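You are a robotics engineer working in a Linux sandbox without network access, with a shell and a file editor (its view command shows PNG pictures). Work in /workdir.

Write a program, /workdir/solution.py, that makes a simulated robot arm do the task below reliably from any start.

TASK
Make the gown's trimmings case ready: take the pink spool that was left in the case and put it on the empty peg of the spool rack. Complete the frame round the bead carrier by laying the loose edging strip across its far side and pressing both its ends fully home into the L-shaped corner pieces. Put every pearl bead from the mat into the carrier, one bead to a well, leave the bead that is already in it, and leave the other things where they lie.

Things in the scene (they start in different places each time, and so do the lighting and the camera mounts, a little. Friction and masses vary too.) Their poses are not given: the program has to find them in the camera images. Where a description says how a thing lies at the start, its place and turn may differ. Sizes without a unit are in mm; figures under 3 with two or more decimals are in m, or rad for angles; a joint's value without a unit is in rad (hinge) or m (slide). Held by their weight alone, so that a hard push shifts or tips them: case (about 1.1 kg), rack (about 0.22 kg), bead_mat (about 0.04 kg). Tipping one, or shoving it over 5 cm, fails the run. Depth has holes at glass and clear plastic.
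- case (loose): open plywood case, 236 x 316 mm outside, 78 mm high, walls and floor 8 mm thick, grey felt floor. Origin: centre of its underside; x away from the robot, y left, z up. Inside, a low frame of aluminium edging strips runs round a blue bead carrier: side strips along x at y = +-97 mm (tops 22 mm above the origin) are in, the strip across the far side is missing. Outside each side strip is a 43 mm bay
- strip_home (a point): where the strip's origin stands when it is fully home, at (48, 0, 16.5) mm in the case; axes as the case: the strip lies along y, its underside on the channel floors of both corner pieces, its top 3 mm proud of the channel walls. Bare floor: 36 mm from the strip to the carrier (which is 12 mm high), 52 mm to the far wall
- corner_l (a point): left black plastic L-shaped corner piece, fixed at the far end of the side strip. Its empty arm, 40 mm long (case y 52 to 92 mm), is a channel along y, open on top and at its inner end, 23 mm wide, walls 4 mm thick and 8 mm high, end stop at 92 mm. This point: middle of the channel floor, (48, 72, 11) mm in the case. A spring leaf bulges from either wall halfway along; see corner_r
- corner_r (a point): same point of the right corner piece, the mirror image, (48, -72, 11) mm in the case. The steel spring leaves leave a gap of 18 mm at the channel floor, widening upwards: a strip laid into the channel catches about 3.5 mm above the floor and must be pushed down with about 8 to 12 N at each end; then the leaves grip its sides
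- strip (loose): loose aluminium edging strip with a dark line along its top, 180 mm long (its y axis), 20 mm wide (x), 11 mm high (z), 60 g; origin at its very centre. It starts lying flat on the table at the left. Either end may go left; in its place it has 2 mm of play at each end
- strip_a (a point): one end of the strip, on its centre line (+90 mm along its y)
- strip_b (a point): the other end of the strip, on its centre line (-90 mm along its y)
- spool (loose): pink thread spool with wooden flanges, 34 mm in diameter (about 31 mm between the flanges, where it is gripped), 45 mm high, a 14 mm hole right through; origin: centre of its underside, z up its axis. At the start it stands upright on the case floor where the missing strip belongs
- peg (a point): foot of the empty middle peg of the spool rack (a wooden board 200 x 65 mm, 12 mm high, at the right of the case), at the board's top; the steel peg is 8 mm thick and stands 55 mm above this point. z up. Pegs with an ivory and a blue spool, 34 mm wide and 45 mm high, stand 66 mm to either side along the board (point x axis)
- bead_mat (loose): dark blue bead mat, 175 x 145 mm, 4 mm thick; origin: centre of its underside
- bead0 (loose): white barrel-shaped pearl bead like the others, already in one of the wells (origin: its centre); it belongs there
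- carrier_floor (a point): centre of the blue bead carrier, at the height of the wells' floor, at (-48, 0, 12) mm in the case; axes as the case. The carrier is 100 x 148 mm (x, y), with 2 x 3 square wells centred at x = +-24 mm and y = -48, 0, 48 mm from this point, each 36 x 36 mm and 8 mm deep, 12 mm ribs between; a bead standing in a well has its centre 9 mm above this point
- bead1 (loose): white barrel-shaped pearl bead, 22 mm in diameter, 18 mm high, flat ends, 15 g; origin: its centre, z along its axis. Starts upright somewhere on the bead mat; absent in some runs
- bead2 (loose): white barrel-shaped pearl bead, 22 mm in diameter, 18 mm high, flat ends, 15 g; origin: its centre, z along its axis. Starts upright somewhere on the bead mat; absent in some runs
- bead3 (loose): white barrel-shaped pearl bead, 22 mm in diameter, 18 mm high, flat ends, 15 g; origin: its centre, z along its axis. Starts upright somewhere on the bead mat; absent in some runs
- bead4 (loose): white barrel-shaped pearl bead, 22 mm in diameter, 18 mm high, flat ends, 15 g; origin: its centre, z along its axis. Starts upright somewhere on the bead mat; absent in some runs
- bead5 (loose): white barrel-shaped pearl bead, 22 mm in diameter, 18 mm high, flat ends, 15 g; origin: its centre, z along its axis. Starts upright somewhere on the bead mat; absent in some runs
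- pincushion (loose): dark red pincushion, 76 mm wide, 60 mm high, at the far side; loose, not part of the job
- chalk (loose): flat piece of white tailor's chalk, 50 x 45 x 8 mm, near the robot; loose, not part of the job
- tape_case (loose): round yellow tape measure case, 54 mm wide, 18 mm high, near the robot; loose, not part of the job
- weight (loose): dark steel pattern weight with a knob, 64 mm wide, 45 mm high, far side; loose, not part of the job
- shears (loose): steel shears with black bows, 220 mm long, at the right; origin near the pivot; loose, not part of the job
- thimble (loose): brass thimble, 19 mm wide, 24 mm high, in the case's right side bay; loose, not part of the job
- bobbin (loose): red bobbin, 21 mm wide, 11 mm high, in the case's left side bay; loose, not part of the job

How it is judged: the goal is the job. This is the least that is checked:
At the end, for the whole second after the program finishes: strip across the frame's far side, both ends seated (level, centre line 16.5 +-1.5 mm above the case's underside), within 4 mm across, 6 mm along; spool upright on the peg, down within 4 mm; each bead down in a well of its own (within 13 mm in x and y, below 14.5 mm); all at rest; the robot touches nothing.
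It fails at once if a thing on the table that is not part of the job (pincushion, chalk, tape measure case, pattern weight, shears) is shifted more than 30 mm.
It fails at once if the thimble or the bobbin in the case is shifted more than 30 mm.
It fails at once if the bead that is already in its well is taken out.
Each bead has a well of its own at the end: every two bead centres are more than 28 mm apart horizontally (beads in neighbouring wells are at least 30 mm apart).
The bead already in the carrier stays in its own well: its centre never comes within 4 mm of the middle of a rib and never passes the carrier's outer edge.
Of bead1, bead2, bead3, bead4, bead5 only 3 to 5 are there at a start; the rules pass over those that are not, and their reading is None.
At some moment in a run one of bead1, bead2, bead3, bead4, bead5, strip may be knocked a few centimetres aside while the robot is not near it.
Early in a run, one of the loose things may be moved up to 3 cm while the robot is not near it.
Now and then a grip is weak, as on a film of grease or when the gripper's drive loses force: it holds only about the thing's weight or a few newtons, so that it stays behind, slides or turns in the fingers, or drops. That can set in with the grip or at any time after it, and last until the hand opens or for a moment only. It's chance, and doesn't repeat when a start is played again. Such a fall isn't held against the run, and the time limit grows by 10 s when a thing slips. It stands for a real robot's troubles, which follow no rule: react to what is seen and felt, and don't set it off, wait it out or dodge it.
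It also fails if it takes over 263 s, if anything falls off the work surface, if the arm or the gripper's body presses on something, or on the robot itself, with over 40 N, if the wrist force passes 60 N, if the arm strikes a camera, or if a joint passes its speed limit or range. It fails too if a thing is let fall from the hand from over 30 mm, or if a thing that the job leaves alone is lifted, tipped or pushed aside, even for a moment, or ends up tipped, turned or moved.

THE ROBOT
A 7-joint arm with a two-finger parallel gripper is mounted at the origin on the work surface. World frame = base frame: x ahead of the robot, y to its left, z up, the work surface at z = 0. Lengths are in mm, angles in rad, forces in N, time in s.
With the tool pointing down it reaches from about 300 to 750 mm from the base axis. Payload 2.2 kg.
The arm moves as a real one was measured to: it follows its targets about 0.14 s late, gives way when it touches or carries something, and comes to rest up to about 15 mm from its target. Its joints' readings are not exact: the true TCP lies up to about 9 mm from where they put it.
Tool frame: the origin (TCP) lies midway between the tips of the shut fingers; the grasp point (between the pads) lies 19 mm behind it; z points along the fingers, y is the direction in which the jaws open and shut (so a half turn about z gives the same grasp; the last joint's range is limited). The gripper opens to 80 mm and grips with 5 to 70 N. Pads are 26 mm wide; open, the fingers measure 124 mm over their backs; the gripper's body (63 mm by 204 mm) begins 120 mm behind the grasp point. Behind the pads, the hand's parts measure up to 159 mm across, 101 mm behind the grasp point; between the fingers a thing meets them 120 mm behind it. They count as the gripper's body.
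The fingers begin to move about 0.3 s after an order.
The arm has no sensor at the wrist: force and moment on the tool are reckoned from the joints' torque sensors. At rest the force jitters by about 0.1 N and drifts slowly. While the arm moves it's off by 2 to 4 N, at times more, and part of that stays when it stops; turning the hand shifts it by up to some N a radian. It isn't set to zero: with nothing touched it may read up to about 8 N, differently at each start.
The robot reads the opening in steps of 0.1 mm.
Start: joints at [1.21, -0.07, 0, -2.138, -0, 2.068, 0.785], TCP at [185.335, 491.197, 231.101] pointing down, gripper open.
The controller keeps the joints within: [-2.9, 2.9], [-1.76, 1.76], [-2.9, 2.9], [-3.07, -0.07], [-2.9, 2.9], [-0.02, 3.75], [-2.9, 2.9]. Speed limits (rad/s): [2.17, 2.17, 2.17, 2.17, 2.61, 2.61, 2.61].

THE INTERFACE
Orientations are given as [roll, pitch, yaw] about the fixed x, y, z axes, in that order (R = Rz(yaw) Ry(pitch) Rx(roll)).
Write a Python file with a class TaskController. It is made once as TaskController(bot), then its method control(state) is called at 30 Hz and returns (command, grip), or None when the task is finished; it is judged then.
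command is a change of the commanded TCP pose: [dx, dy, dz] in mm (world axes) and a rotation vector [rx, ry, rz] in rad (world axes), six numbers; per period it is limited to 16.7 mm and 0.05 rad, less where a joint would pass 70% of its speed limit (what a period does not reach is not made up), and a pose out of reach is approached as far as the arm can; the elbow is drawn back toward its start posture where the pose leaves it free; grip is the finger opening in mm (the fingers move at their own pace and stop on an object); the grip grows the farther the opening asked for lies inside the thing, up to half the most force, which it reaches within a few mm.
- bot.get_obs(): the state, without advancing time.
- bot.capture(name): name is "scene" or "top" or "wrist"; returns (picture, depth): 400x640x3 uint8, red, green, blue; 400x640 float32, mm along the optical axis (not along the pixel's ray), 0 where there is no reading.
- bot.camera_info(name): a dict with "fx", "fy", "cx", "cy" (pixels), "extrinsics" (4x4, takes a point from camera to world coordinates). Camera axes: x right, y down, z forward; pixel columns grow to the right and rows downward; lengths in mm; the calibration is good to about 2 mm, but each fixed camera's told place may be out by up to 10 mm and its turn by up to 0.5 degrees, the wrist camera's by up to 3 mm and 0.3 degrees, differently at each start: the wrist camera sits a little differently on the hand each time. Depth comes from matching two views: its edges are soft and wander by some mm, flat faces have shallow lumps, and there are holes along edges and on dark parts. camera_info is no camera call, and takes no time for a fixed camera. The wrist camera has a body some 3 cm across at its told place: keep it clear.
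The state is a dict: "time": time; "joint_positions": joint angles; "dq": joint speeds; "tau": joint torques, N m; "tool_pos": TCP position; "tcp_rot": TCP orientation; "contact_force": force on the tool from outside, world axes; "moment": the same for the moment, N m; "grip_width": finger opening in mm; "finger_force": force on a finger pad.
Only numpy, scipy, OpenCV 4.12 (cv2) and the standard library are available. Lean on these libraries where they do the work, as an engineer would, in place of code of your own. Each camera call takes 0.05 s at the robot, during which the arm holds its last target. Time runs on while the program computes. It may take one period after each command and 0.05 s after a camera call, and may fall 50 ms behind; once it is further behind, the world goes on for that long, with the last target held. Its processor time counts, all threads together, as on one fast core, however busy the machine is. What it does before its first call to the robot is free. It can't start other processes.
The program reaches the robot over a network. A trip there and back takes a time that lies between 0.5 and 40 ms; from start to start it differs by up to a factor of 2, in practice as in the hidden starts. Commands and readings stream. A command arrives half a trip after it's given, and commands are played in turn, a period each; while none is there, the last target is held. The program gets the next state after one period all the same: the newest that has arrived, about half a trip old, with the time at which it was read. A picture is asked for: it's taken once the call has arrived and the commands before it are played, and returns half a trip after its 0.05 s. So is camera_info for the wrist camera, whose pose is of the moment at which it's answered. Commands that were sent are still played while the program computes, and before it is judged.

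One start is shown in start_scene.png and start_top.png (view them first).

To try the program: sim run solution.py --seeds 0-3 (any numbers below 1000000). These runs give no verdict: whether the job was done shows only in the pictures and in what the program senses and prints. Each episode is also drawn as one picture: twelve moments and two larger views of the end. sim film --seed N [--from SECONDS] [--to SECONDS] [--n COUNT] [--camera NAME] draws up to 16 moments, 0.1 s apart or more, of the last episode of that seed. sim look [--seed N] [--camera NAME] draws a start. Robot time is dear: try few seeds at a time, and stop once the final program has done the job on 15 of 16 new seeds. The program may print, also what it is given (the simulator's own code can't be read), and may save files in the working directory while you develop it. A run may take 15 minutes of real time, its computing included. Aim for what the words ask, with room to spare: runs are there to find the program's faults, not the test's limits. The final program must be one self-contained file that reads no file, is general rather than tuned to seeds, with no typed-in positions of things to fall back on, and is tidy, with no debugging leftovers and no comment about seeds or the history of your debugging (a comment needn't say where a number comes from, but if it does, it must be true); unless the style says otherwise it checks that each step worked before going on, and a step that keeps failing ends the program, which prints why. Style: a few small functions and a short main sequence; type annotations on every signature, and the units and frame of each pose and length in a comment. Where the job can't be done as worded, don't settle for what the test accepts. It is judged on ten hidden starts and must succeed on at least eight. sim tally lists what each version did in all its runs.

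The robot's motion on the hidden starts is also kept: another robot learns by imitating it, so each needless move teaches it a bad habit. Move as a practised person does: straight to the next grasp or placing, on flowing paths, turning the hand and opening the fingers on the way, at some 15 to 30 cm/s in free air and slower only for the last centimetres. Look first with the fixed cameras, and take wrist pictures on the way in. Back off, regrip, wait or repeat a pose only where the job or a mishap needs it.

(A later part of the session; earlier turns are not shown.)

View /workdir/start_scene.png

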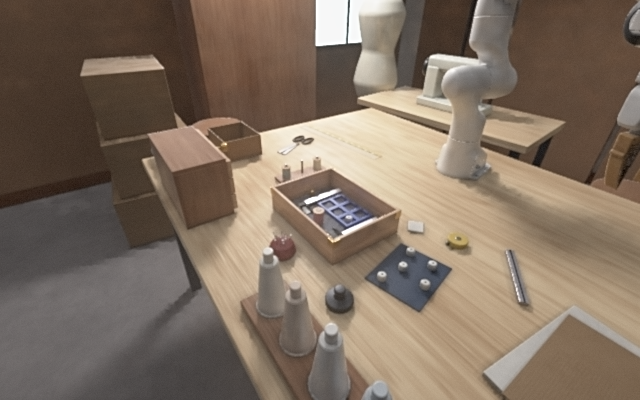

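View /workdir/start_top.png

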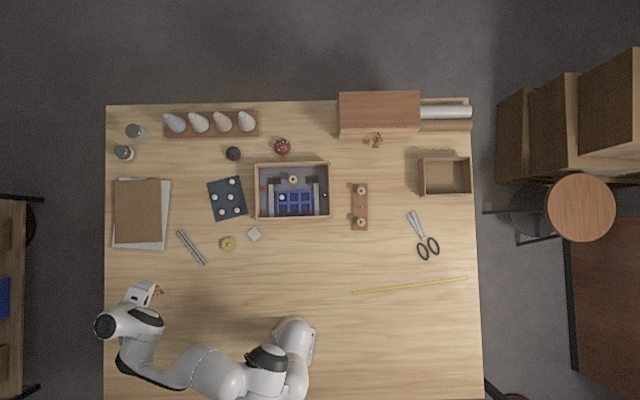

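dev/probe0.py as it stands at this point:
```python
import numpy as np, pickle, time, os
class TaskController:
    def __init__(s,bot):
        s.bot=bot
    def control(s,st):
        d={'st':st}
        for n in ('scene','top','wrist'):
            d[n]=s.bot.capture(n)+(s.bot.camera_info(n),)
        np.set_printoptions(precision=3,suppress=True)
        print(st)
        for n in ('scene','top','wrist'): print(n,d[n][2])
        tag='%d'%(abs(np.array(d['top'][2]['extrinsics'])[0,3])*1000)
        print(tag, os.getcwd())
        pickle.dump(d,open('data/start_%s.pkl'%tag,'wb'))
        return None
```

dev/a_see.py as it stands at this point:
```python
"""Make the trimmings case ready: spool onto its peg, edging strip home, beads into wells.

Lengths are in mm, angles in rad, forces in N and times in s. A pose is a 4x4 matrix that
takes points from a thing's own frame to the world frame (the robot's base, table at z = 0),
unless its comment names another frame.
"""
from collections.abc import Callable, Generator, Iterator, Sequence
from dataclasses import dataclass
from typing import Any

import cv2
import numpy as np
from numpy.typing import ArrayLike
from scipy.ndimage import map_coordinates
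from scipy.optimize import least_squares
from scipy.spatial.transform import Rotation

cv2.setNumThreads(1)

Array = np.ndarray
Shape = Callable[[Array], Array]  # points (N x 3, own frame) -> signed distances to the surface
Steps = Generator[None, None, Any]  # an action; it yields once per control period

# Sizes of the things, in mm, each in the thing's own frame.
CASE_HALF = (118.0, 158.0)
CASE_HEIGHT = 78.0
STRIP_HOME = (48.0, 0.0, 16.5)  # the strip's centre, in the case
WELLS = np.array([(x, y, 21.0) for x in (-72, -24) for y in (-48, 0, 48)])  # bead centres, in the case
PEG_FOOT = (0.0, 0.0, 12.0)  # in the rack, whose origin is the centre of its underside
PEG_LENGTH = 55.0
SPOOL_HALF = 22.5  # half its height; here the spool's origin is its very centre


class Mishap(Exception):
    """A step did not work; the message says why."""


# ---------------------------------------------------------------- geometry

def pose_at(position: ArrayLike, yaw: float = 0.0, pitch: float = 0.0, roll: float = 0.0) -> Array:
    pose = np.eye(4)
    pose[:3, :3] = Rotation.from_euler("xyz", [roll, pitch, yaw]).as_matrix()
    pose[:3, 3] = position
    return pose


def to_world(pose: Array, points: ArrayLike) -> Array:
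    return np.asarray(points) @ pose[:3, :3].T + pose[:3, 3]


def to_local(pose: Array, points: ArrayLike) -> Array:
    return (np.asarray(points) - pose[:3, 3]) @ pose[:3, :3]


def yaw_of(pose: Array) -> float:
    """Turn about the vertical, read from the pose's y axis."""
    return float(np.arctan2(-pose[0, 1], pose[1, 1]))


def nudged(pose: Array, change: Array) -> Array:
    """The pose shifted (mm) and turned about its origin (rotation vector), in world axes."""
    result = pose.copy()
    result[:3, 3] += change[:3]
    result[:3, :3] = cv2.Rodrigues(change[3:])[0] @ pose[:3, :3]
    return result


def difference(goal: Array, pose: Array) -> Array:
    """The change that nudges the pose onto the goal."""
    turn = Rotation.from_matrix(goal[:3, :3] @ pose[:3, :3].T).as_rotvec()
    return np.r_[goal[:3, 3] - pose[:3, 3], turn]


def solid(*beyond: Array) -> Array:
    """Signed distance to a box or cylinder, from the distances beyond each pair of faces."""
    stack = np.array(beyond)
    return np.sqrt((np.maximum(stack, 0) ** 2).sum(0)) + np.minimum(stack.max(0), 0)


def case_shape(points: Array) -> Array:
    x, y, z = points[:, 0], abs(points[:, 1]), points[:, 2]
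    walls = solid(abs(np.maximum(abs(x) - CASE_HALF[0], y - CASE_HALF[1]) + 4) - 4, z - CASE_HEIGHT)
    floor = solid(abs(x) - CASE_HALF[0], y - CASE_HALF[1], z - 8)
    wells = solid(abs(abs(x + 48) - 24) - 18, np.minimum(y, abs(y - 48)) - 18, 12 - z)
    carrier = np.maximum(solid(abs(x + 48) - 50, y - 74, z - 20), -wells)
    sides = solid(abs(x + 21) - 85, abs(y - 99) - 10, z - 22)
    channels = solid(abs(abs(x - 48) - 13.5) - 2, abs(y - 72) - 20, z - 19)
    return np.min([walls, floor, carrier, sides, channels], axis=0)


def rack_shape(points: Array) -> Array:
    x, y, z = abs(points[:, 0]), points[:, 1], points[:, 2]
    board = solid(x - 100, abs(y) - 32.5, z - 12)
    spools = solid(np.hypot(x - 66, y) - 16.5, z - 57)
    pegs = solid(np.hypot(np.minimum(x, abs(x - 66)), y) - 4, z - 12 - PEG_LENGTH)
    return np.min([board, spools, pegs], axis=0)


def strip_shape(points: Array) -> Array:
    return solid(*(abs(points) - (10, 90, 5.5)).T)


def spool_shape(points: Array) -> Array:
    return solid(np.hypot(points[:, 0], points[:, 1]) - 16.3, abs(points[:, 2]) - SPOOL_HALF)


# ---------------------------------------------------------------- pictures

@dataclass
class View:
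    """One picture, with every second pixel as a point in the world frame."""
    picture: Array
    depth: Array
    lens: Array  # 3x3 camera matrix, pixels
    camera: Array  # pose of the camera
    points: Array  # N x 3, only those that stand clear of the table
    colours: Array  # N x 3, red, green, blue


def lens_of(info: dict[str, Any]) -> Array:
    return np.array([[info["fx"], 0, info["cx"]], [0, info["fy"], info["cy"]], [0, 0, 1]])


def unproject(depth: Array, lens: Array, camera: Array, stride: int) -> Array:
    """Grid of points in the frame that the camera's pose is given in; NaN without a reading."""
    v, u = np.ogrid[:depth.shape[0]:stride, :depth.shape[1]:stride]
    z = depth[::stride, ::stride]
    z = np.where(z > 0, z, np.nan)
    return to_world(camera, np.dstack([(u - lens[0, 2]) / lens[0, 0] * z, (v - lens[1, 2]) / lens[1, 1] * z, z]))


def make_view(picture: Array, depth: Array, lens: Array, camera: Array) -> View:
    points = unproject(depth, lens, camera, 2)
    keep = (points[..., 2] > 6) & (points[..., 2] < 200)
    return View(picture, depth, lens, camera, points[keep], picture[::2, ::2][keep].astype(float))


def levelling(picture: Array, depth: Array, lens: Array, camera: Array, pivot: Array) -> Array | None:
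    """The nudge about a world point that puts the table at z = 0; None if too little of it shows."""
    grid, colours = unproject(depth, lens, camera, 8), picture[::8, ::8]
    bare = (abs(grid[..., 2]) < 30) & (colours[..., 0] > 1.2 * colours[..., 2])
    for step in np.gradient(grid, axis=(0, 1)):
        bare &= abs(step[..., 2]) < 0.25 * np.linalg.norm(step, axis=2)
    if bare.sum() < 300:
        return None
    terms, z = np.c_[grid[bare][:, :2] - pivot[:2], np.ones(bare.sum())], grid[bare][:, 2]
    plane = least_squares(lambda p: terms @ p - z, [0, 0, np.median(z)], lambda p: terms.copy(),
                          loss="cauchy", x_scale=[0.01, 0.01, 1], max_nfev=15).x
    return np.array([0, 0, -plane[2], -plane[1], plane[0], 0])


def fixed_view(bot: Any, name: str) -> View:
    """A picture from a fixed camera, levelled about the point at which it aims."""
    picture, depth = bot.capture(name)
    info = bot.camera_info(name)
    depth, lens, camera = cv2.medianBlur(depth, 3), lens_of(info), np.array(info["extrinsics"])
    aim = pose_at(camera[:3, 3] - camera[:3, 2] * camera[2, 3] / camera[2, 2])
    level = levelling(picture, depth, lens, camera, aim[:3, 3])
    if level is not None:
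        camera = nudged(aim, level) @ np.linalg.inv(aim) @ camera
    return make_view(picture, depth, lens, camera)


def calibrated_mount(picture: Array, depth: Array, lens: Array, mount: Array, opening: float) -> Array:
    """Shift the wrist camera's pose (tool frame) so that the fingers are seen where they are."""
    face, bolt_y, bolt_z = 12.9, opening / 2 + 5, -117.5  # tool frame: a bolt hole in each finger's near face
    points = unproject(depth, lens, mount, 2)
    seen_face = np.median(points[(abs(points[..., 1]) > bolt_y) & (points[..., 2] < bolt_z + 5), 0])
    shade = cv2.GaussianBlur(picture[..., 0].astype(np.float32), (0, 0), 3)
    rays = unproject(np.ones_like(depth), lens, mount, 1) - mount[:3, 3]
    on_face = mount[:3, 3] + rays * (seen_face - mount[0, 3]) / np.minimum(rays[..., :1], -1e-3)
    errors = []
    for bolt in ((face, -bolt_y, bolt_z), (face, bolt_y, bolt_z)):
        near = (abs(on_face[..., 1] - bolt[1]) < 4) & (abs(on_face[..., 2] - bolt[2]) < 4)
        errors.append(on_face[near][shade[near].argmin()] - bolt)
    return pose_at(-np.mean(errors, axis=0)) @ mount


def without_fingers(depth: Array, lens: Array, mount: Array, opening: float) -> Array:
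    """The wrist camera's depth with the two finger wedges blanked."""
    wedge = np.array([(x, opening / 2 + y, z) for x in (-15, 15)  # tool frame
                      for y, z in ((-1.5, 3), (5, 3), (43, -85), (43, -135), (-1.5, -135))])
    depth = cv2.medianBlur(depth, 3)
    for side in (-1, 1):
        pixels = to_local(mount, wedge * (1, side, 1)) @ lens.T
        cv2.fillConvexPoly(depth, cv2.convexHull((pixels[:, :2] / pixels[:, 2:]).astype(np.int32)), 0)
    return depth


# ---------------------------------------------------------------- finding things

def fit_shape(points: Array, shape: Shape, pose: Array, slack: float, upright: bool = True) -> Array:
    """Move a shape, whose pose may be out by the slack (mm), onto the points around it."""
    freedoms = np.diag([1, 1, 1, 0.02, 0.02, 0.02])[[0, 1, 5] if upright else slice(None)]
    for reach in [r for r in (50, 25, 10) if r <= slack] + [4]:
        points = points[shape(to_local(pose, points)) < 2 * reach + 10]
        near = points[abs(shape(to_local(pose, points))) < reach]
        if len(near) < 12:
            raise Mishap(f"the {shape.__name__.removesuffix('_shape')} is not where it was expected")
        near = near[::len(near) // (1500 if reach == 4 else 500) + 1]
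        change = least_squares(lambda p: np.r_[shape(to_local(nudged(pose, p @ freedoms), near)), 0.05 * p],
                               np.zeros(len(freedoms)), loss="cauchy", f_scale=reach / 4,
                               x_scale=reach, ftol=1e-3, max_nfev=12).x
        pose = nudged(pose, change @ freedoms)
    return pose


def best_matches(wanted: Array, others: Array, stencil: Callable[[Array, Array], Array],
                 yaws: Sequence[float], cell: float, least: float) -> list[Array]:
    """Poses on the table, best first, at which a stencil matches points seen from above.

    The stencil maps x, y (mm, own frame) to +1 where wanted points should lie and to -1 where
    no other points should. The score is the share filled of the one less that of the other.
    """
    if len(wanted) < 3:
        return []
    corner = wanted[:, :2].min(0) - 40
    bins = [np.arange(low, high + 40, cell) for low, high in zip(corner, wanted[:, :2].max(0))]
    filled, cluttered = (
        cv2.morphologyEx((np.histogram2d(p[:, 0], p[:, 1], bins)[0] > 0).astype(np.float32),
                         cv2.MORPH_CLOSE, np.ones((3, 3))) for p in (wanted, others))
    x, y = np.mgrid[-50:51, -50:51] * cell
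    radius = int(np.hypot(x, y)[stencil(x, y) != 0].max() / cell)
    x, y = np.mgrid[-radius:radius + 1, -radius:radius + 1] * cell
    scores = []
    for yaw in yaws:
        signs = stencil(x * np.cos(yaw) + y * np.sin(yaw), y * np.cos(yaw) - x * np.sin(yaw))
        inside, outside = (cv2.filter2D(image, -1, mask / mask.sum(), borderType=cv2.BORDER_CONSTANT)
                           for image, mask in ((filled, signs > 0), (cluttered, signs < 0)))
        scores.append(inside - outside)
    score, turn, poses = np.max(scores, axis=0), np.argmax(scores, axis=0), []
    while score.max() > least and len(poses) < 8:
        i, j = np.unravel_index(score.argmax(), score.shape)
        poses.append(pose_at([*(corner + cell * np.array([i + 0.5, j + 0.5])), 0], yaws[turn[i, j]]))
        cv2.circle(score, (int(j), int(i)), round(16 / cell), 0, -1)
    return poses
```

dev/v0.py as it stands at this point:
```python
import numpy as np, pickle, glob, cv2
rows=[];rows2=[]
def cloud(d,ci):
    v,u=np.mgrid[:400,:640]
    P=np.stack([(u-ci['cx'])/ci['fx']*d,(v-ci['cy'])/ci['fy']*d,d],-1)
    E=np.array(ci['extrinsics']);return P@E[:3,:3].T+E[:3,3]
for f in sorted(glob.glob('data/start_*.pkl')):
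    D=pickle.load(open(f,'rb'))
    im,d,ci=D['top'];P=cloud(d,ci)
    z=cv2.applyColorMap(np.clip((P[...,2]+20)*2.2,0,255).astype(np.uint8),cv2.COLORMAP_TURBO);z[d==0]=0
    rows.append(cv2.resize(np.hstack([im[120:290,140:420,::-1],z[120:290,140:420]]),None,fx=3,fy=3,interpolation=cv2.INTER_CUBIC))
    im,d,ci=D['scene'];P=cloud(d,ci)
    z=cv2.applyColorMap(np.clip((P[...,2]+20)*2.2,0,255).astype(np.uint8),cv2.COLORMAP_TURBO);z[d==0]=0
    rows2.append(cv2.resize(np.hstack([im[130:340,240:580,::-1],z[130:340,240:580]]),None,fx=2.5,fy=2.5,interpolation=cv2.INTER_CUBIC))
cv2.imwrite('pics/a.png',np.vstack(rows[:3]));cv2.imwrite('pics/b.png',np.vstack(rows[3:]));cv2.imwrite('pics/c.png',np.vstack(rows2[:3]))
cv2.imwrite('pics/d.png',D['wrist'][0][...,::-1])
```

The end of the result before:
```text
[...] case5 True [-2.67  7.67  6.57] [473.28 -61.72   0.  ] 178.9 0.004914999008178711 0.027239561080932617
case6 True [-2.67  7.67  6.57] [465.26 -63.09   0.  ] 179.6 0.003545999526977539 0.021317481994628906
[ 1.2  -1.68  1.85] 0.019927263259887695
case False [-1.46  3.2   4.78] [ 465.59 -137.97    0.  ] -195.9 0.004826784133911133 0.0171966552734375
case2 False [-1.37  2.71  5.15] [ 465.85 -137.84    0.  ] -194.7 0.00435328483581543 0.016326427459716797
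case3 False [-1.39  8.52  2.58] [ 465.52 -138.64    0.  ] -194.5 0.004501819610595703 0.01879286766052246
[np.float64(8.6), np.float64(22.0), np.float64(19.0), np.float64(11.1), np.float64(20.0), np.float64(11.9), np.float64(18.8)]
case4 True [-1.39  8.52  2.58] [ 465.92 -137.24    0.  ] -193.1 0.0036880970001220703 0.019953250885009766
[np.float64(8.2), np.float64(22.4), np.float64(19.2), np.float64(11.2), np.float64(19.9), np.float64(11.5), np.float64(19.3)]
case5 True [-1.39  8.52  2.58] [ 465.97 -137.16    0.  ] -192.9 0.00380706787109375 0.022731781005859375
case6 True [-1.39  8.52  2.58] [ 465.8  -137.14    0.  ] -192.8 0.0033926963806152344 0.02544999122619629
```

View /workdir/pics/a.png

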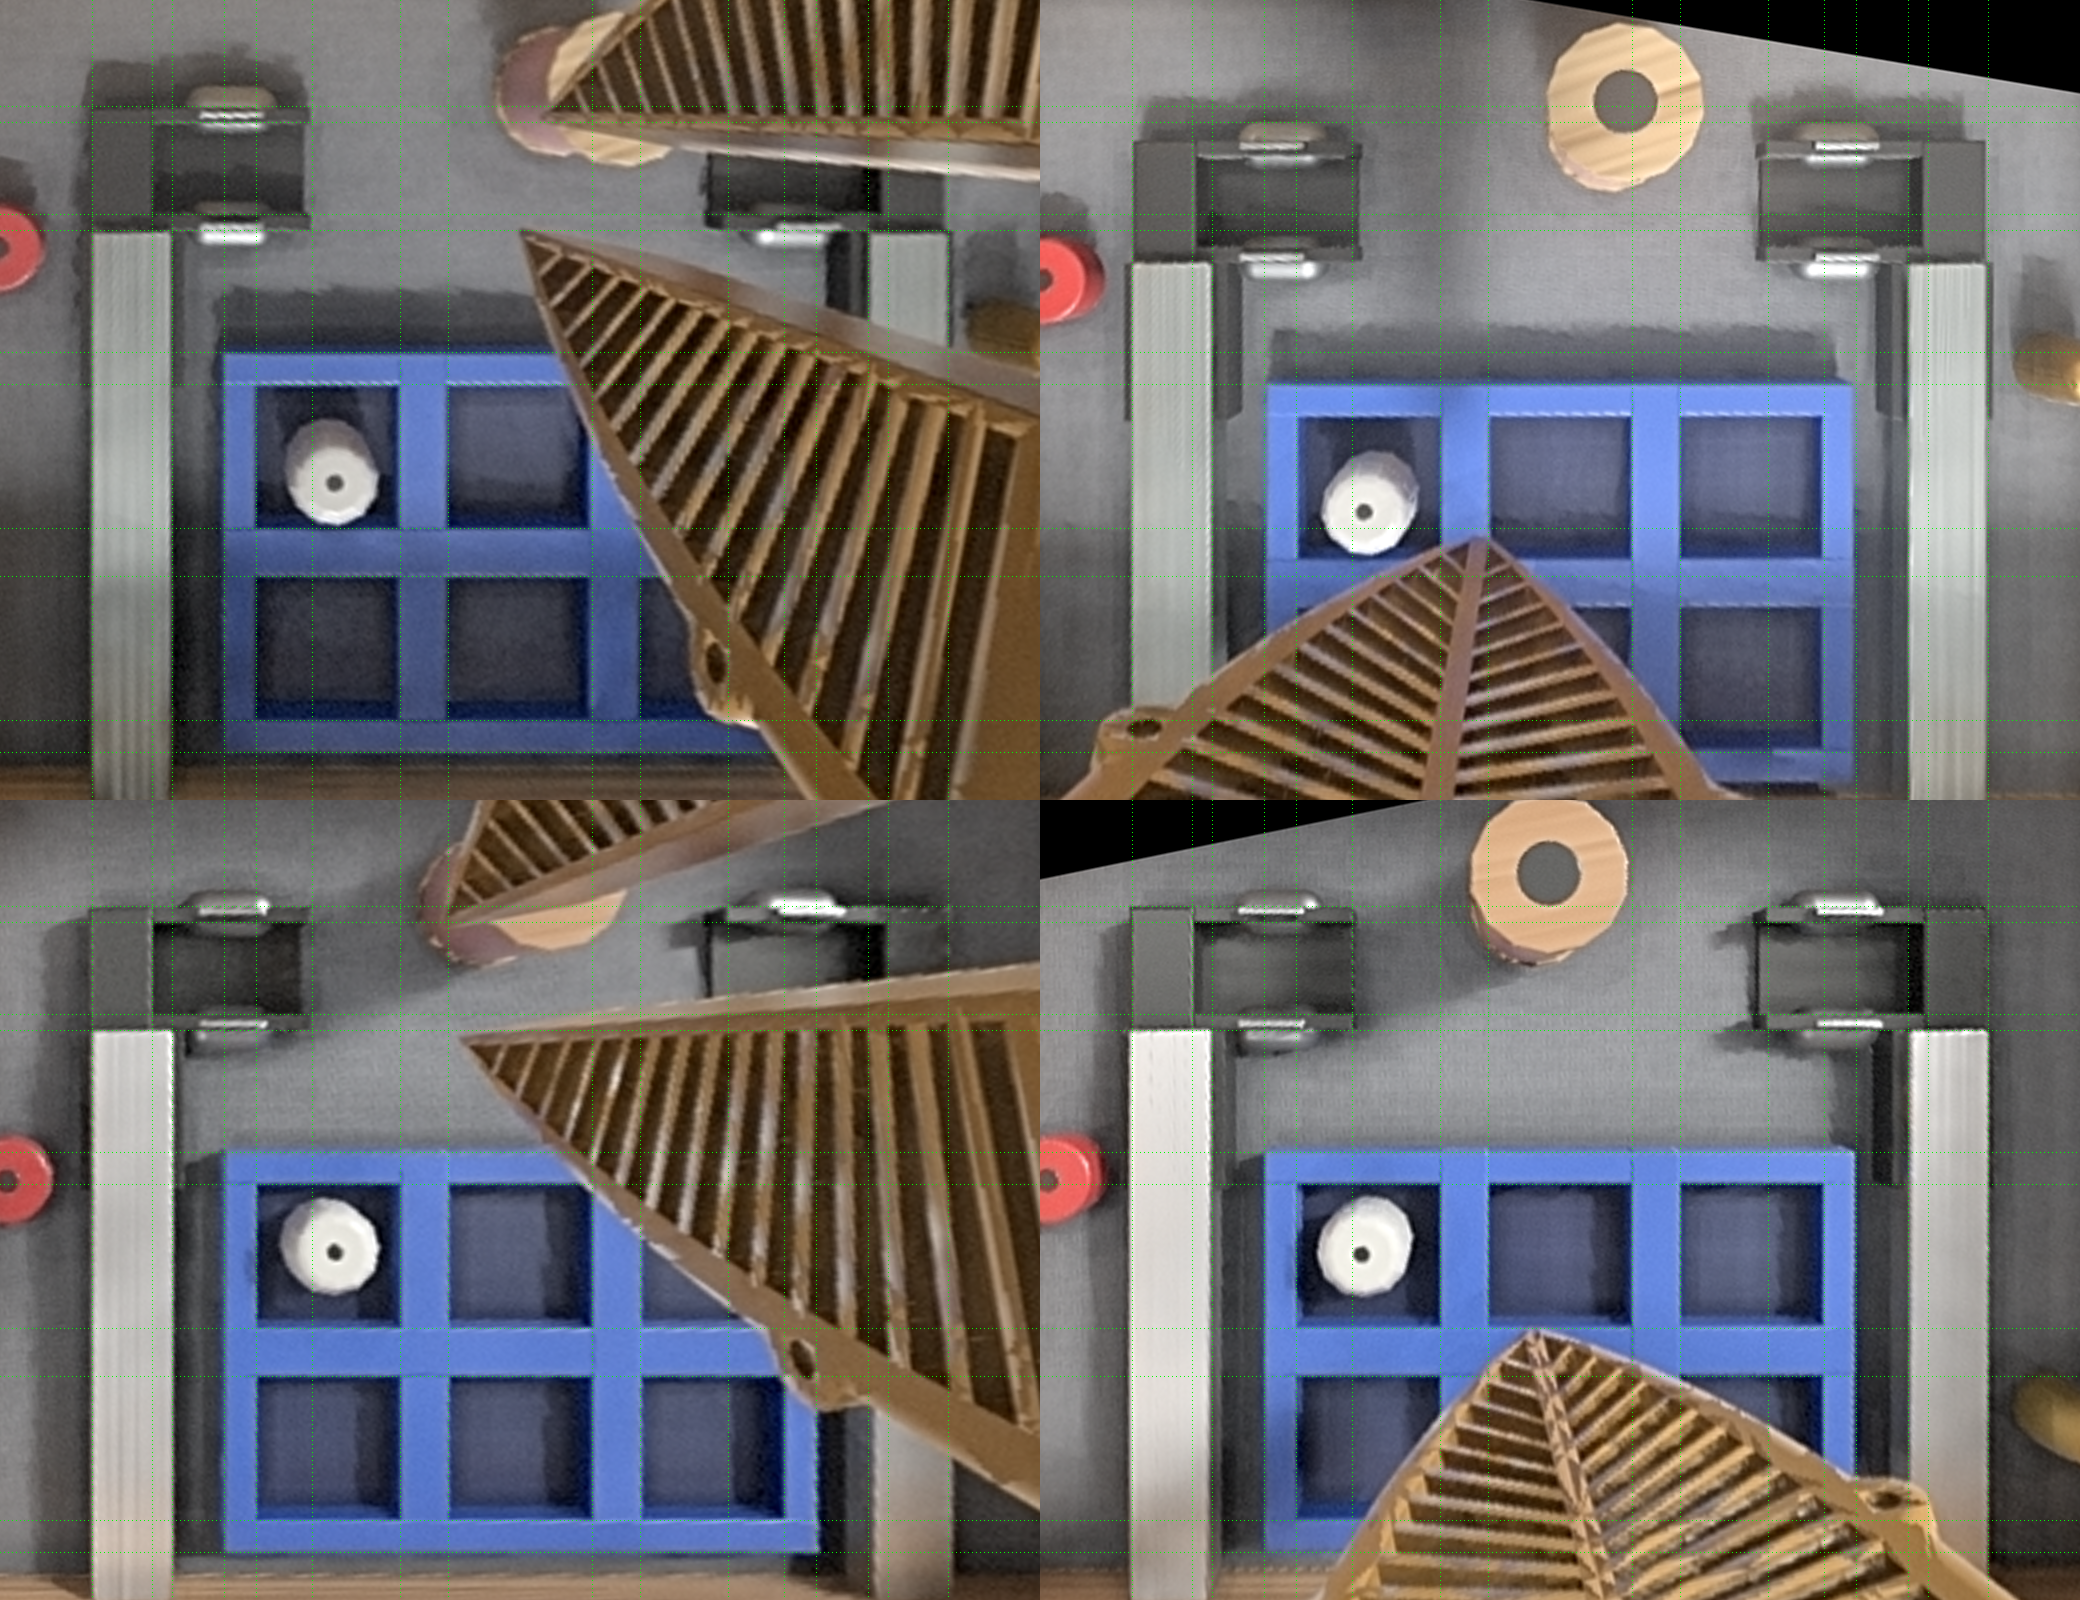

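```bash
cd /workdir; python3 - <<'E'
s=open('dev/a_see.py').read()
s=s.replace('''    sides = solid(abs(x + 21) - 85, abs(y - 99) - 10, z - 22)
    channels = solid(abs(abs(x - 48) - 13.5) - 2, abs(y - 72) - 20, z - 19)
    return np.min([walls, floor, carrier, sides, channels], axis=0)''','''    sides = solid(abs(x + 37) - 69.5, abs(y - 97) - 10, z - 22)
    channels = solid(abs(x - 48) - 11.5, y - 92, 11 - z)
    corners = np.maximum(solid(abs(x - 48) - 15.5, abs(y - 79.5) - 27.5, z - 19), -channels)
    return np.min([walls, floor, carrier, sides, corners], axis=0)''')
s=s.replace('''lens: Array, camera: Array) -> View:
    points = unproject(depth, lens, camera, 2)
    keep = (points[..., 2] > 6) & (points[..., 2] < 200)
    return View(picture, depth, lens, camera, points[keep], picture[::2, ::2][keep].astype(float))''','''lens: Array, camera: Array, stride: int) -> View:
    points = unproject(depth, lens, camera, stride)
    x, y, z = np.moveaxis(points, 2, 0)
    keep = (z > 6) & (z < 170) & (x > 100) & (np.hypot(x, y) < 850)
    return View(picture, depth, lens, camera, points[keep], picture[::stride, ::stride][keep].astype(float))''')
s=s.replace("return make_view(picture, depth, lens, camera)","return make_view(picture, depth, lens, camera, 1)")
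s=s.replace('''

# ---------------------------------------------------------------- pictures''','''

def bead_shape(points: Array) -> Array:
    return solid(np.linalg.norm(points * (1, 1, 0.7), axis=1) - 11, abs(points[:, 2]) - 9)


# ---------------------------------------------------------------- pictures''')
s+='''

def ringed(distance: Array, inset: float, gap: float) -> Array:
    """Stencil from the signed distance to an outline: +1 well inside, -1 in a ring around it."""
    return (distance < -inset) * 1 - ((distance > gap) & (distance < gap + 8))


def apart_from(view: View, shape: Shape, pose: Array, margin: float) -> View:
    """The view without the points that belong to a known thing."""
    keep = shape(to_local(pose, view.points)) > margin
    return View(view.picture, view.depth, view.lens, view.camera, view.points[keep], view.colours[keep])


def find_case(view: View) -> Array:
    def rim(x: Array, y: Array) -> Array:
        return ringed(abs(np.maximum(abs(x) - CASE_HALF[0], abs(y) - CASE_HALF[1]) + 4) - 5, 0, 10)

    red, green, blue = view.colours.T
    carrier = view.points[(blue > 1.5 * red) & (blue > 1.35 * green) & (view.points[:, 2] > 12)]
    if len(carrier) < 30:
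        raise Mishap("the blue carrier is not in sight")
    around = np.linalg.norm(view.points[:, :2] - np.median(carrier[:, :2], axis=0), axis=1) < 270
    high = view.points[around & (view.points[:, 2] > 40)]
    for pose in best_matches(high, high, rim, np.arange(-0.8, 0.8, 0.05), 5, 0.25):
        return refit_case(view, pose, 10)
    raise Mishap("the case is not in sight")


def refit_case(view: View, pose: Array, slack: float) -> Array:
    """A fit can settle on a wall's hidden face, so shifts by the walls' thickness are tried too."""
    points = view.points[case_shape(to_local(pose, view.points[::2])).repeat(2)[:len(view.points)] < slack + 10]
    points = points[::len(points) // 4000 + 1]
    pose = fit_shape(points, case_shape, pose_at([*pose[:2, 3], 0], yaw_of(pose)), slack)
    shifted = [pose @ pose_at([x, y, 0]) for x in (-8, 0, 8) for y in (-8, 0, 8)]
    pose = min(shifted, key=lambda p: np.minimum(abs(case_shape(to_local(p, points))), 3).sum())
    return fit_shape(points, case_shape, pose, 0, upright=False)


def find_rack(view: View, case: Array) -> Array:
    def spools(x: Array, y: Array) -> Array:
        return ringed(np.hypot(abs(x) - 66, y) - 17, 5, 8)

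    points = apart_from(view, case_shape, case, 15).points
    high = points[points[:, 2] > 32]
    for pose in best_matches(high[high[:, 2] < 75], high, spools, np.arange(-1.55, 1.55, 0.08), 4, 0.6):
        return fit_shape(points, rack_shape, pose, 10)
    raise Mishap("the spool rack is not in sight")


def top_of(points: Array, place: Array, radius: float) -> float:
    """Height of the points within a radius (mm) of the vertical through a world point."""
    heights = points[np.linalg.norm(points[:, :2] - place[:2], axis=1) < radius, 2]
    return float(np.percentile(heights, 75)) if len(heights) else 0.0


def find_spools(view: View) -> list[Array]:
    """Poses of what looks like a loose spool, standing or lying, in a view without case and rack."""
    red, green, blue = view.colours.T
    low = view.points[:, 2] < 90
    points = view.points[low & (view.points[:, 2] > 22) & (red > 1.12 * green) & (red > 1.12 * blue)]
    poses = []
    for match in best_matches(points, view.points[low & (view.points[:, 2] > 22)],
                              lambda x, y: ringed(np.hypot(x, y) - 17, 2, 12), [0], 3, 0.5):
        x, y, top = *match[:2, 3], top_of(points, match[:3, 3], 14)
        near = points[np.linalg.norm(points[:, :2] - (x, y), axis=1) < 42]
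        starts = [pose_at([x, y, top - SPOOL_HALF])]
        starts += [pose_at([x, y, top - 16], yaw, np.pi / 2) for yaw in np.arange(0, np.pi, 0.4)]
        start = min(starts, key=lambda p: abs(spool_shape(to_local(p, near))).mean())
        pose = fit_shape(near, spool_shape, start, 10)
        if np.percentile(abs(spool_shape(to_local(pose, near))), 75) < 4:
            poses.append(pose)
    return poses


def find_strips(view: View) -> list[Array]:
    """Pose of the loose strip, if it shows, in a view without case and rack."""
    points = view.points[(view.points[:, 2] > 7.5) & (view.points[:, 2] < 100)]
    for match in best_matches(points, points, lambda x, y: ringed(np.maximum(abs(x) - 10, abs(y) - 90), 3, 6),
                              np.arange(0, np.pi, 0.08), 4, 0.42):
        x, y, z = to_local(match, points).T
        spine = (abs(x) < 6) & (abs(y) < 80)
        slope, top = np.polyfit(y[spine], z[spine], 1)
        pose = match @ pose_at([0, 0, top - 5.5], roll=np.arctan(slope))
        if np.median(abs(z[spine] - slope * y[spine] - top)) < 3:
            return [fit_shape(points, strip_shape, pose, 10)]
    return []


def find_beads(view: View) -> list[Array]:
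    """Poses of the beads in a view without case, rack and strip."""
    low = view.points[:, 2] < 60
    pale = (view.colours.min(1) > 0.72 * view.colours.max(1)) & (view.colours.min(1) > 70)
    points = view.points[low & pale & (view.points[:, 2] > 11.5)]
    poses = []
    for match in best_matches(points, view.points[low & (view.points[:, 2] > 11.5)],
                              lambda x, y: ringed(np.hypot(x, y) - 11, 2, 4), [0], 2, 0.55):
        match[2, 3] = top_of(points, match[:3, 3], 8) - 9
        try:
            poses.append(fit_shape(points, bead_shape, match, 0))
        except Mishap:
            continue
    return poses
'''
open('dev/a_see.py','w').write(s)
E
sed -i 's/^        print(st)//; /for n in (.scene.,.top.,.wrist.): print/d' dev/probe0.py; sim run dev/probe0.py --seeds 6-23 | grep workdir | tr -d '\n' | sed 's/\/workdir//g'; echo
cat > dev/t2.py <<'E'
from a_see import *
import pickle,glob,time
np.set_printoptions(precision=0,suppress=True,linewidth=200)
class B:
    def capture(s,n):return D[n][:2]
    def camera_info(s,n):return D[n][2]
def S(L):return ' '.join('%s'%np.r_[p[:3,3]] for p in L)
ims=[]
for f in sorted(glob.glob('data/start_*')):
    D=pickle.load(open(f,'rb'));print(f)
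    for n in('top','scene'):
        t=time.time();v=fixed_view(B(),n)
        try:
            if n=='top':c=find_case(v);r=find_rack(v,c);tv=v;im=cv2.resize(v.picture[...,::-1],None,fx=2,fy=2)
            else:c=refit_case(v,c,50)
            w=apart_from(apart_from(v,case_shape,c,5),rack_shape,r,30)
            sp,st,b=find_spools(w),find_strips(w),find_beads(w)
            print(' ',n,'%.2f'%(time.time()-t),'case',S([c]),'rack',S([r]),'spool',S(sp),[round(p[2,2]) for p in sp],'strip',S(st),'beads',len(b),np.array([p[2,3] for p in b]))
            for p in [q[:3,3] for q in sp+b]+[to_world(q,(0,y,0)) for q in st for y in(-90,90)]+[to_world(r,(x,0,57)) for x in(-66,66)]:
                u=tv.lens@to_local(tv.camera,p);cv2.circle(im,tuple((u[:2]/u[2]*2).astype(int).tolist()),8 if n=='top' else 2,(0,255,0) if n=='top' else (0,0,255),1 if n=='top' else -1)
        except Mishap as e:print('  ',n,e)
    ims.append(im[270:570,310:830])
cv2.imwrite('pics/a.png',np.vstack([np.hstack(ims[i:i+4]) for i in range(0,24,4)]))
E
OMP_NUM_THREADS=1 python3 dev/t2.py
```

View /workdir/pics/a.png

```text
    478224     436586     474737     455771     479982     447653     460353     477102     473440     452486     450848     478584     464635     478436     475350     474590     444697     465039 
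data/start_436586.pkl
  top 0.84 case [ 476. -120.    1.] rack [ 396. -422.    0.] spool [ 533. -129.   34.] [0] strip [449. 378.   5.] beads 6 [10. 11.  7.  8. 16. 35.]
  scene 0.47 case [ 464. -112.    0.] rack [ 396. -422.    0.] spool [728. 250.  28.] [0] strip [437. 381.   5.] beads 5 [11. 12. 11.  3. 10.]
data/start_440796.pkl
  top 0.84 case [456. -42.   1.] rack [ 384. -363.    0.] spool  [] strip [394. 289.   5.] beads 8 [14.  7. 11. 16.  9.  5. 11.  8.]
  scene 0.49 case [470. -58.  -0.] rack [ 384. -363.    0.] spool  [] strip [398. 278.   5.] beads 8 [13. 12. 13. 13. 18.  4. 10.  3.]
data/start_442672.pkl
  top 0.85 case [609. -94.  -0.] rack [ 531. -385.    0.] spool [ 650. -101.   31.] [0] strip [474. 385.   7.] beads 8 [17. 10.  7.  5.  5.  5.  6.  8.]
  scene 0.44 case [613. -97.   2.] rack [ 531. -385.    0.] spool [657. -99.  28.] [1] strip [469. 386.   5.] beads 7 [14. 12. 12. 45.  4. 18. 14.]
data/start_444697.pkl
  top 0.83 case [ 577. -176.    0.] rack [ 520. -435.    0.] spool  [] strip [483. 282.   5.] beads 8 [6. 7. 6. 6. 8. 6. 7. 8.]
  scene 0.44 case [ 567. -168.    1.] rack [ 520. -435.    0.] spool  [] strip [472. 294.   5.] beads 8 [12. 13. 12. 12. 14.  4.  5. 17.]
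data/start_447653.pkl
  top 0.84 case [467. -32.   1.] rack [ 405. -312.    0.] spool  [] strip [581. 596.   8.] beads 5 [15.  9. 10.  6.  6.]
  scene 0.46 case [481. -35.   0.] rack [ 405. -312.    0.] spool [527. -41.  29.] [1] strip [468. 333.   6.] beads 8 [12. 13. 12.  5.  4. 17. 10.  4.]
data/start_450848.pkl
  top 0.85 case [ 542. -178.    1.] rack [ 487. -471.    0.] spool [837.  -3.  26.] [836.  -0.  24.] [834.  -9.  22.] [ 598. -172.   34.] [0, 0, 0, 0] strip [580. 320.   5.] beads 8 [12. 15.  8. 12. 24. 26.  7.  9.]
  scene 0.44 case [ 549. -159.    0.] rack [ 487. -471.    0.] spool [838.  13.  27.] [838.  10.  27.] [838.  20.  27.] [0, 0, 0] strip [583. 334.   5.] beads 8 [13. 13. 13. 19. 12.  4.  4. 34.]
data/start_452486.pkl
  top 0.85 case [612. -28.   0.] rack [ 550. -343.    0.] spool  [] strip [407. 342.   5.] beads 8 [ 9. 11. 10. 11.  5.  5. 29. 22.]
  scene 0.46 case [607. -35.   0.] rack [ 550. -343.    0.] spool [647. -57.  25.] [1] strip [399. 333.   5.] beads 7 [13. 12. 18. 44. 12. 13.  4.]
data/start_452826.pkl
  top 0.85 case [ 584. -153.    1.] rack [ 480. -461.    0.] spool [524. 576.  10.] [0] strip [467. 405.   9.] beads 8 [10. 11. 17. 11. 10.  8.  5.  9.]
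  scene 0.46 case [ 588. -154.    0.] rack [ 480. -461.    0.] spool  [] strip [464. 395.   6.] beads 8 [11. 12. 44. 18.  4.  3. 13.  3.]
data/start_455731.pkl
  top 0.82 case [ 468. -227.   -0.] rack [ 423. -497.    0.] spool  [] strip [468. 268.   5.] beads 7 [ 9. 10.  7. 16.  3.  6.  6.]
  scene 0.44 case [ 452. -228.    0.] rack [ 423. -497.    0.] spool  [] strip [450. 267.   5.] beads 6 [11. 12.  4. 11. 12. 10.]
data/start_455771.pkl
  top 0.84 case [ 628. -128.    1.] rack [ 563. -388.    0.] spool [ 705. -113.   25.] [1] strip [496. 422.   4.] beads 6 [18. 14. 12.  6.  4.  9.]
  scene 0.45 case [ 611. -127.    0.] rack [ 563. -388.    0.] spool [ 555. -617.   62.] [0] strip [475. 420.   6.] beads 8 [13. 12. 12. 12. 19. 46. 12.  3.]
data/start_460353.pkl
  top 0.86 case [ 531. -142.    1.] rack [ 471. -465.    0.] spool [ 593. -154.   38.] [0] strip [585. 596.   7.] beads 8 [14. 13.  5.  7. 11.  8.  6. 14.]
  scene 0.51 case [ 525. -152.    1.] rack [ 471. -465.    0.] spool  [] strip [411. 354.   5.] beads 8 [12. 12. 14. 20. 12. 13.  4.  4.]
data/start_463249.pkl
  top 0.87 case [ 471. -132.    1.] rack [ 424. -392.    0.] spool [ 536. -137.   29.] [1] strip [562. 102.   5.] beads 8 [22. 12.  6.  6.  7.  6.  6.  7.]
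  scene 0.45 case [ 460. -133.    1.] rack [ 424. -392.    0.] spool [ 532. -138.   35.] [0] strip [584. 339.   5.] beads 8 [13. 12. 13. 12.  4. 18.  4.  3.]
data/start_464635.pkl
  top 0.90 case [ 452. -202.    0.] rack [ 424. -501.    0.] spool  [] strip [471. 285.   7.] beads 8 [21. 10. 10.  6.  5.  8.  9. 11.]
  scene 0.46 case [ 447. -203.    1.] rack [ 424. -501.    0.] spool  [] strip [455. 266.   6.] beads 8 [12. 12. 14. 47.  3.  4. 13.  4.]
data/start_465039.pkl
  top 0.85 case [ 565. -185.    1.] rack [ 504. -474.    0.] spool  [] strip  beads 7 [17.  9. 11.  6.  6.  6. 13.]
  scene 0.45 case [ 559. -174.    0.] rack [ 504. -474.    0.] spool [ 612. -178.   25.] [1] strip [567. 268.   5.] beads 8 [11. 11. 18.  3.  4. 11.  4. 45.]
data/start_468296.pkl
  top 0.84 case [ 514. -171.    1.] rack [ 452. -442.    0.] spool [401. 198.   3.] [1] strip [ 203. -672.    5.] beads 6 [11.  5. 16.  7. 32. 11.]
  scene 0.44 case [ 518. -157.    1.] rack [ 452. -442.    0.] spool [ 595. -150.   38.] [0] strip [515. 312.   6.] beads 8 [13. 11. 11. 12.  3. 20. 10.  4.]
data/start_473440.pkl
  top 0.81 case [648. -50.   0.] rack [ 582. -326.    0.] spool [844.  18.  20.] [0] strip [454. 699.   8.] beads 7 [15. 13. 11.  6.  8.  6.  9.]
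  scene 0.40 case [650. -52.  -0.] rack [ 582. -326.    0.] spool  [] strip [479. 371.   5.] beads 8 [12. 14. 13. 13. 12. 22. 47.  4.]
data/start_474590.pkl
  top 0.81 case [ 570. -144.    1.] rack [ 503. -424.    0.] spool [ 631. -165.   28.] [1] strip  beads 5 [ 7.  9.  5.  9. 16.]
  scene 0.46 case [ 558. -157.    1.] rack [ 503. -424.    0.] spool [ 617. -177.   26.] [1] strip [554. 401.   6.] beads 8 [11.  5. 13. 11. 20.  4. 12. 13.]
data/start_474737.pkl
  top 0.84 case [ 526. -163.    0.] rack [ 499. -482.    0.] spool  [] strip [455. 317.   6.] beads 8 [19.  8.  5.  7. 15.  8.  6. 33.]
  scene 0.46 case [ 531. -159.   -0.] rack [ 499. -482.    0.] spool  [] strip [459. 321.   5.] beads 8 [12. 12. 12. 13.  4. 18.  4. 13.]
data/start_475350.pkl
  top 0.79 case [ 514. -166.    1.] rack [ 459. -465.    0.] spool  [] strip [633. 141.   6.] beads 8 [14. 13.  8.  8.  7. 35.  7.  6.]
  scene 0.42 case [ 513. -159.    1.] rack [ 459. -465.    0.] spool [ 583. -172.   35.] [0] strip [443. 353.   5.] beads 8 [13. 11. 11. 12. 12.  4. 21. 44.]
data/start_477102.pkl
  top 0.81 case [ 652. -110.    0.] rack [ 550. -410.    0.] spool  [] strip [477. 432.   5.] beads 4 [9. 7. 7. 7.]
  scene 0.44 case [ 634. -114.    0.] rack [ 550. -410.    0.] spool  [] strip [457. 422.   5.] beads 8 [13. 12. 12. 43. 19. 10.  4.  4.]
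data/start_478224.pkl
  top 0.82 case [ 539. -208.    1.] rack [ 508. -480.    0.] spool [ 618. -213.   34.] [0] strip [478. 292.   4.] beads 6 [14. 11. 20.  4.  6.  6.]
  scene 0.44 case [ 552. -194.   -0.] rack [ 508. -480.    0.] spool [770. 278.  27.] [0] strip [489. 303.   5.] beads 7 [19. 13. 11. 12.  3. 11.  3.]
data/start_478436.pkl
  top 0.86 case [ 472. -143.    1.] rack [ 399. -454.    0.] spool [ 517. -144.   34.] [0] strip [499. 350.   8.] beads 8 [14.  8. 19.  9.  5.  4.  5.  5.]
  scene 0.43 case [ 461. -148.   -0.] rack [ 399. -454.    0.] spool  [] strip [485. 345.   5.] beads 6 [17. 44. 13. 13. 12.  3.]
data/start_478584.pkl
  top 0.83 case [ 553. -176.    1.] rack [ 462. -447.    0.] spool  [] strip [584. 596.   7.] beads 8 [12.  6.  9. 11.  8. 15.  6.  7.]
  scene 0.45 case [ 575. -188.    1.] rack [ 462. -447.    0.] spool [ 657. -195.   36.] [0] strip [471. 248.   5.] beads 7 [12. 12. 11.  4. 22. 12.  4.]
data/start_479982.pkl
  top 0.84 case [ 531. -205.    1.] rack [ 445. -481.    0.] spool [ 577. -207.   24.] [1] strip [527. 281.   5.] beads 7 [22. 10.  8.  4. 10. 11.  4.]
  scene 0.42 case [ 530. -200.    0.] rack [ 445. -481.    0.] spool [ 459. -324.   11.] [0] strip [526. 279.   5.] beads 8 [12. 12. 11. 12.  5.  4. 10. 21.]
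```

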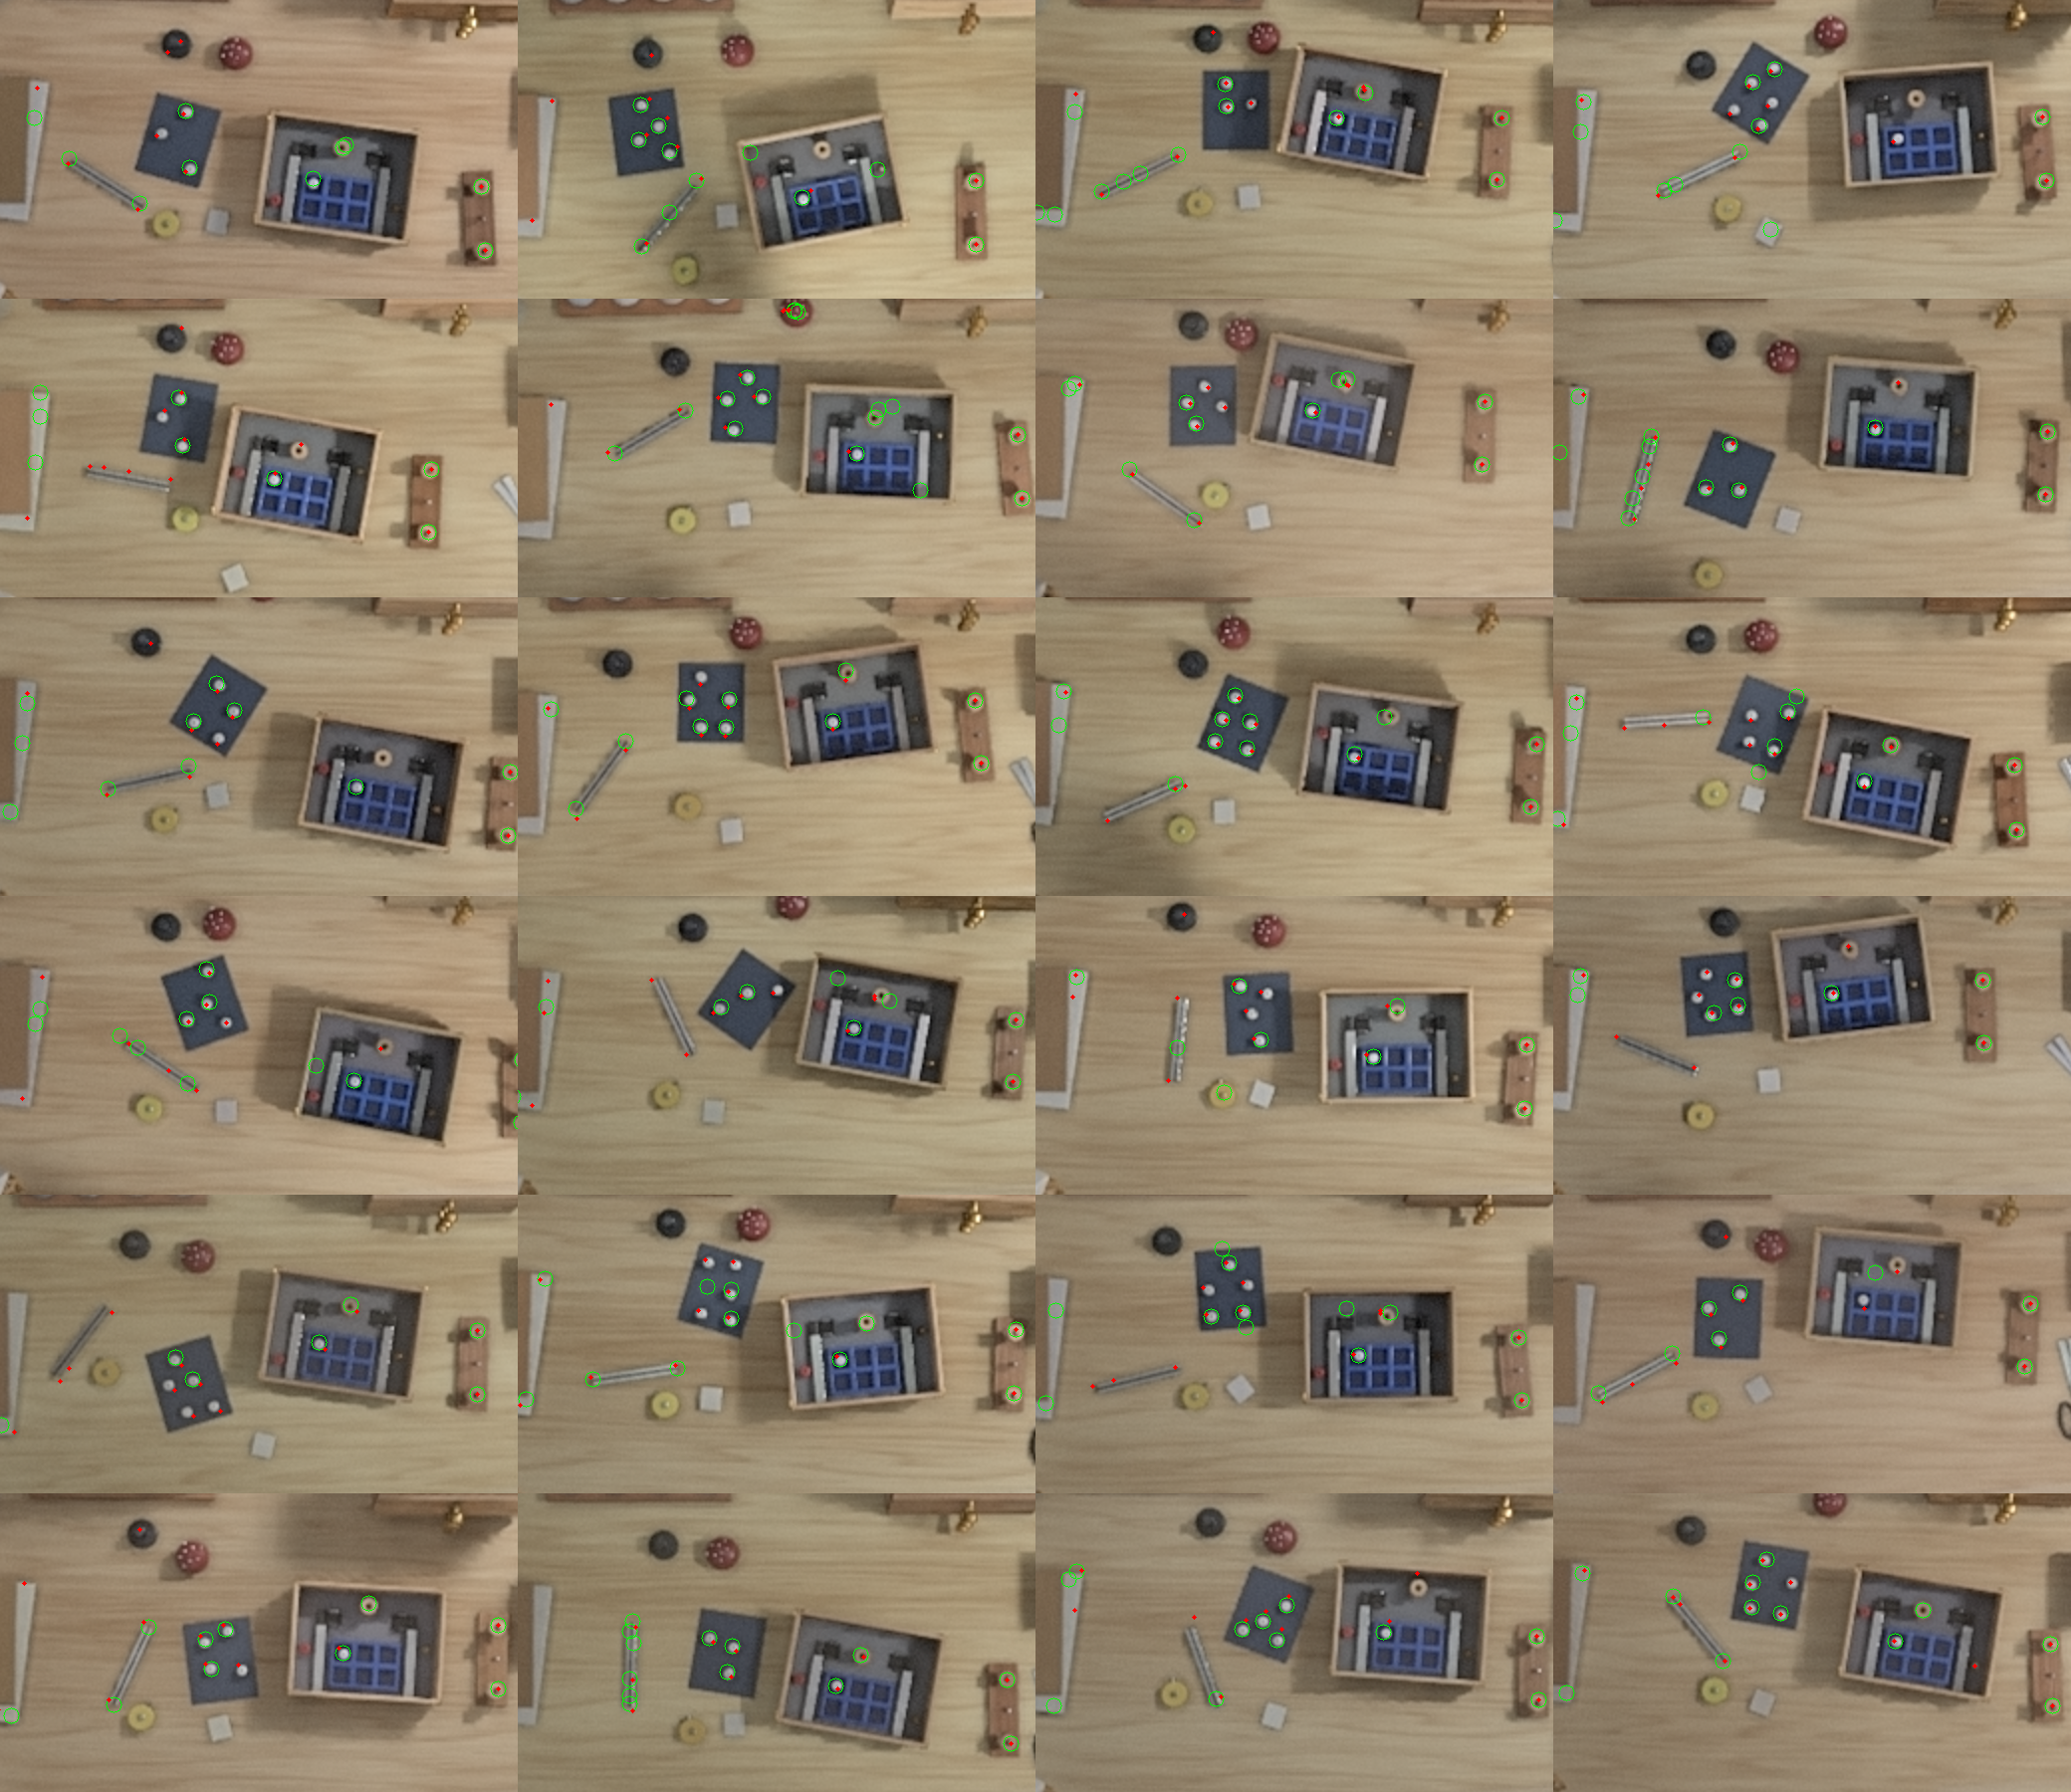

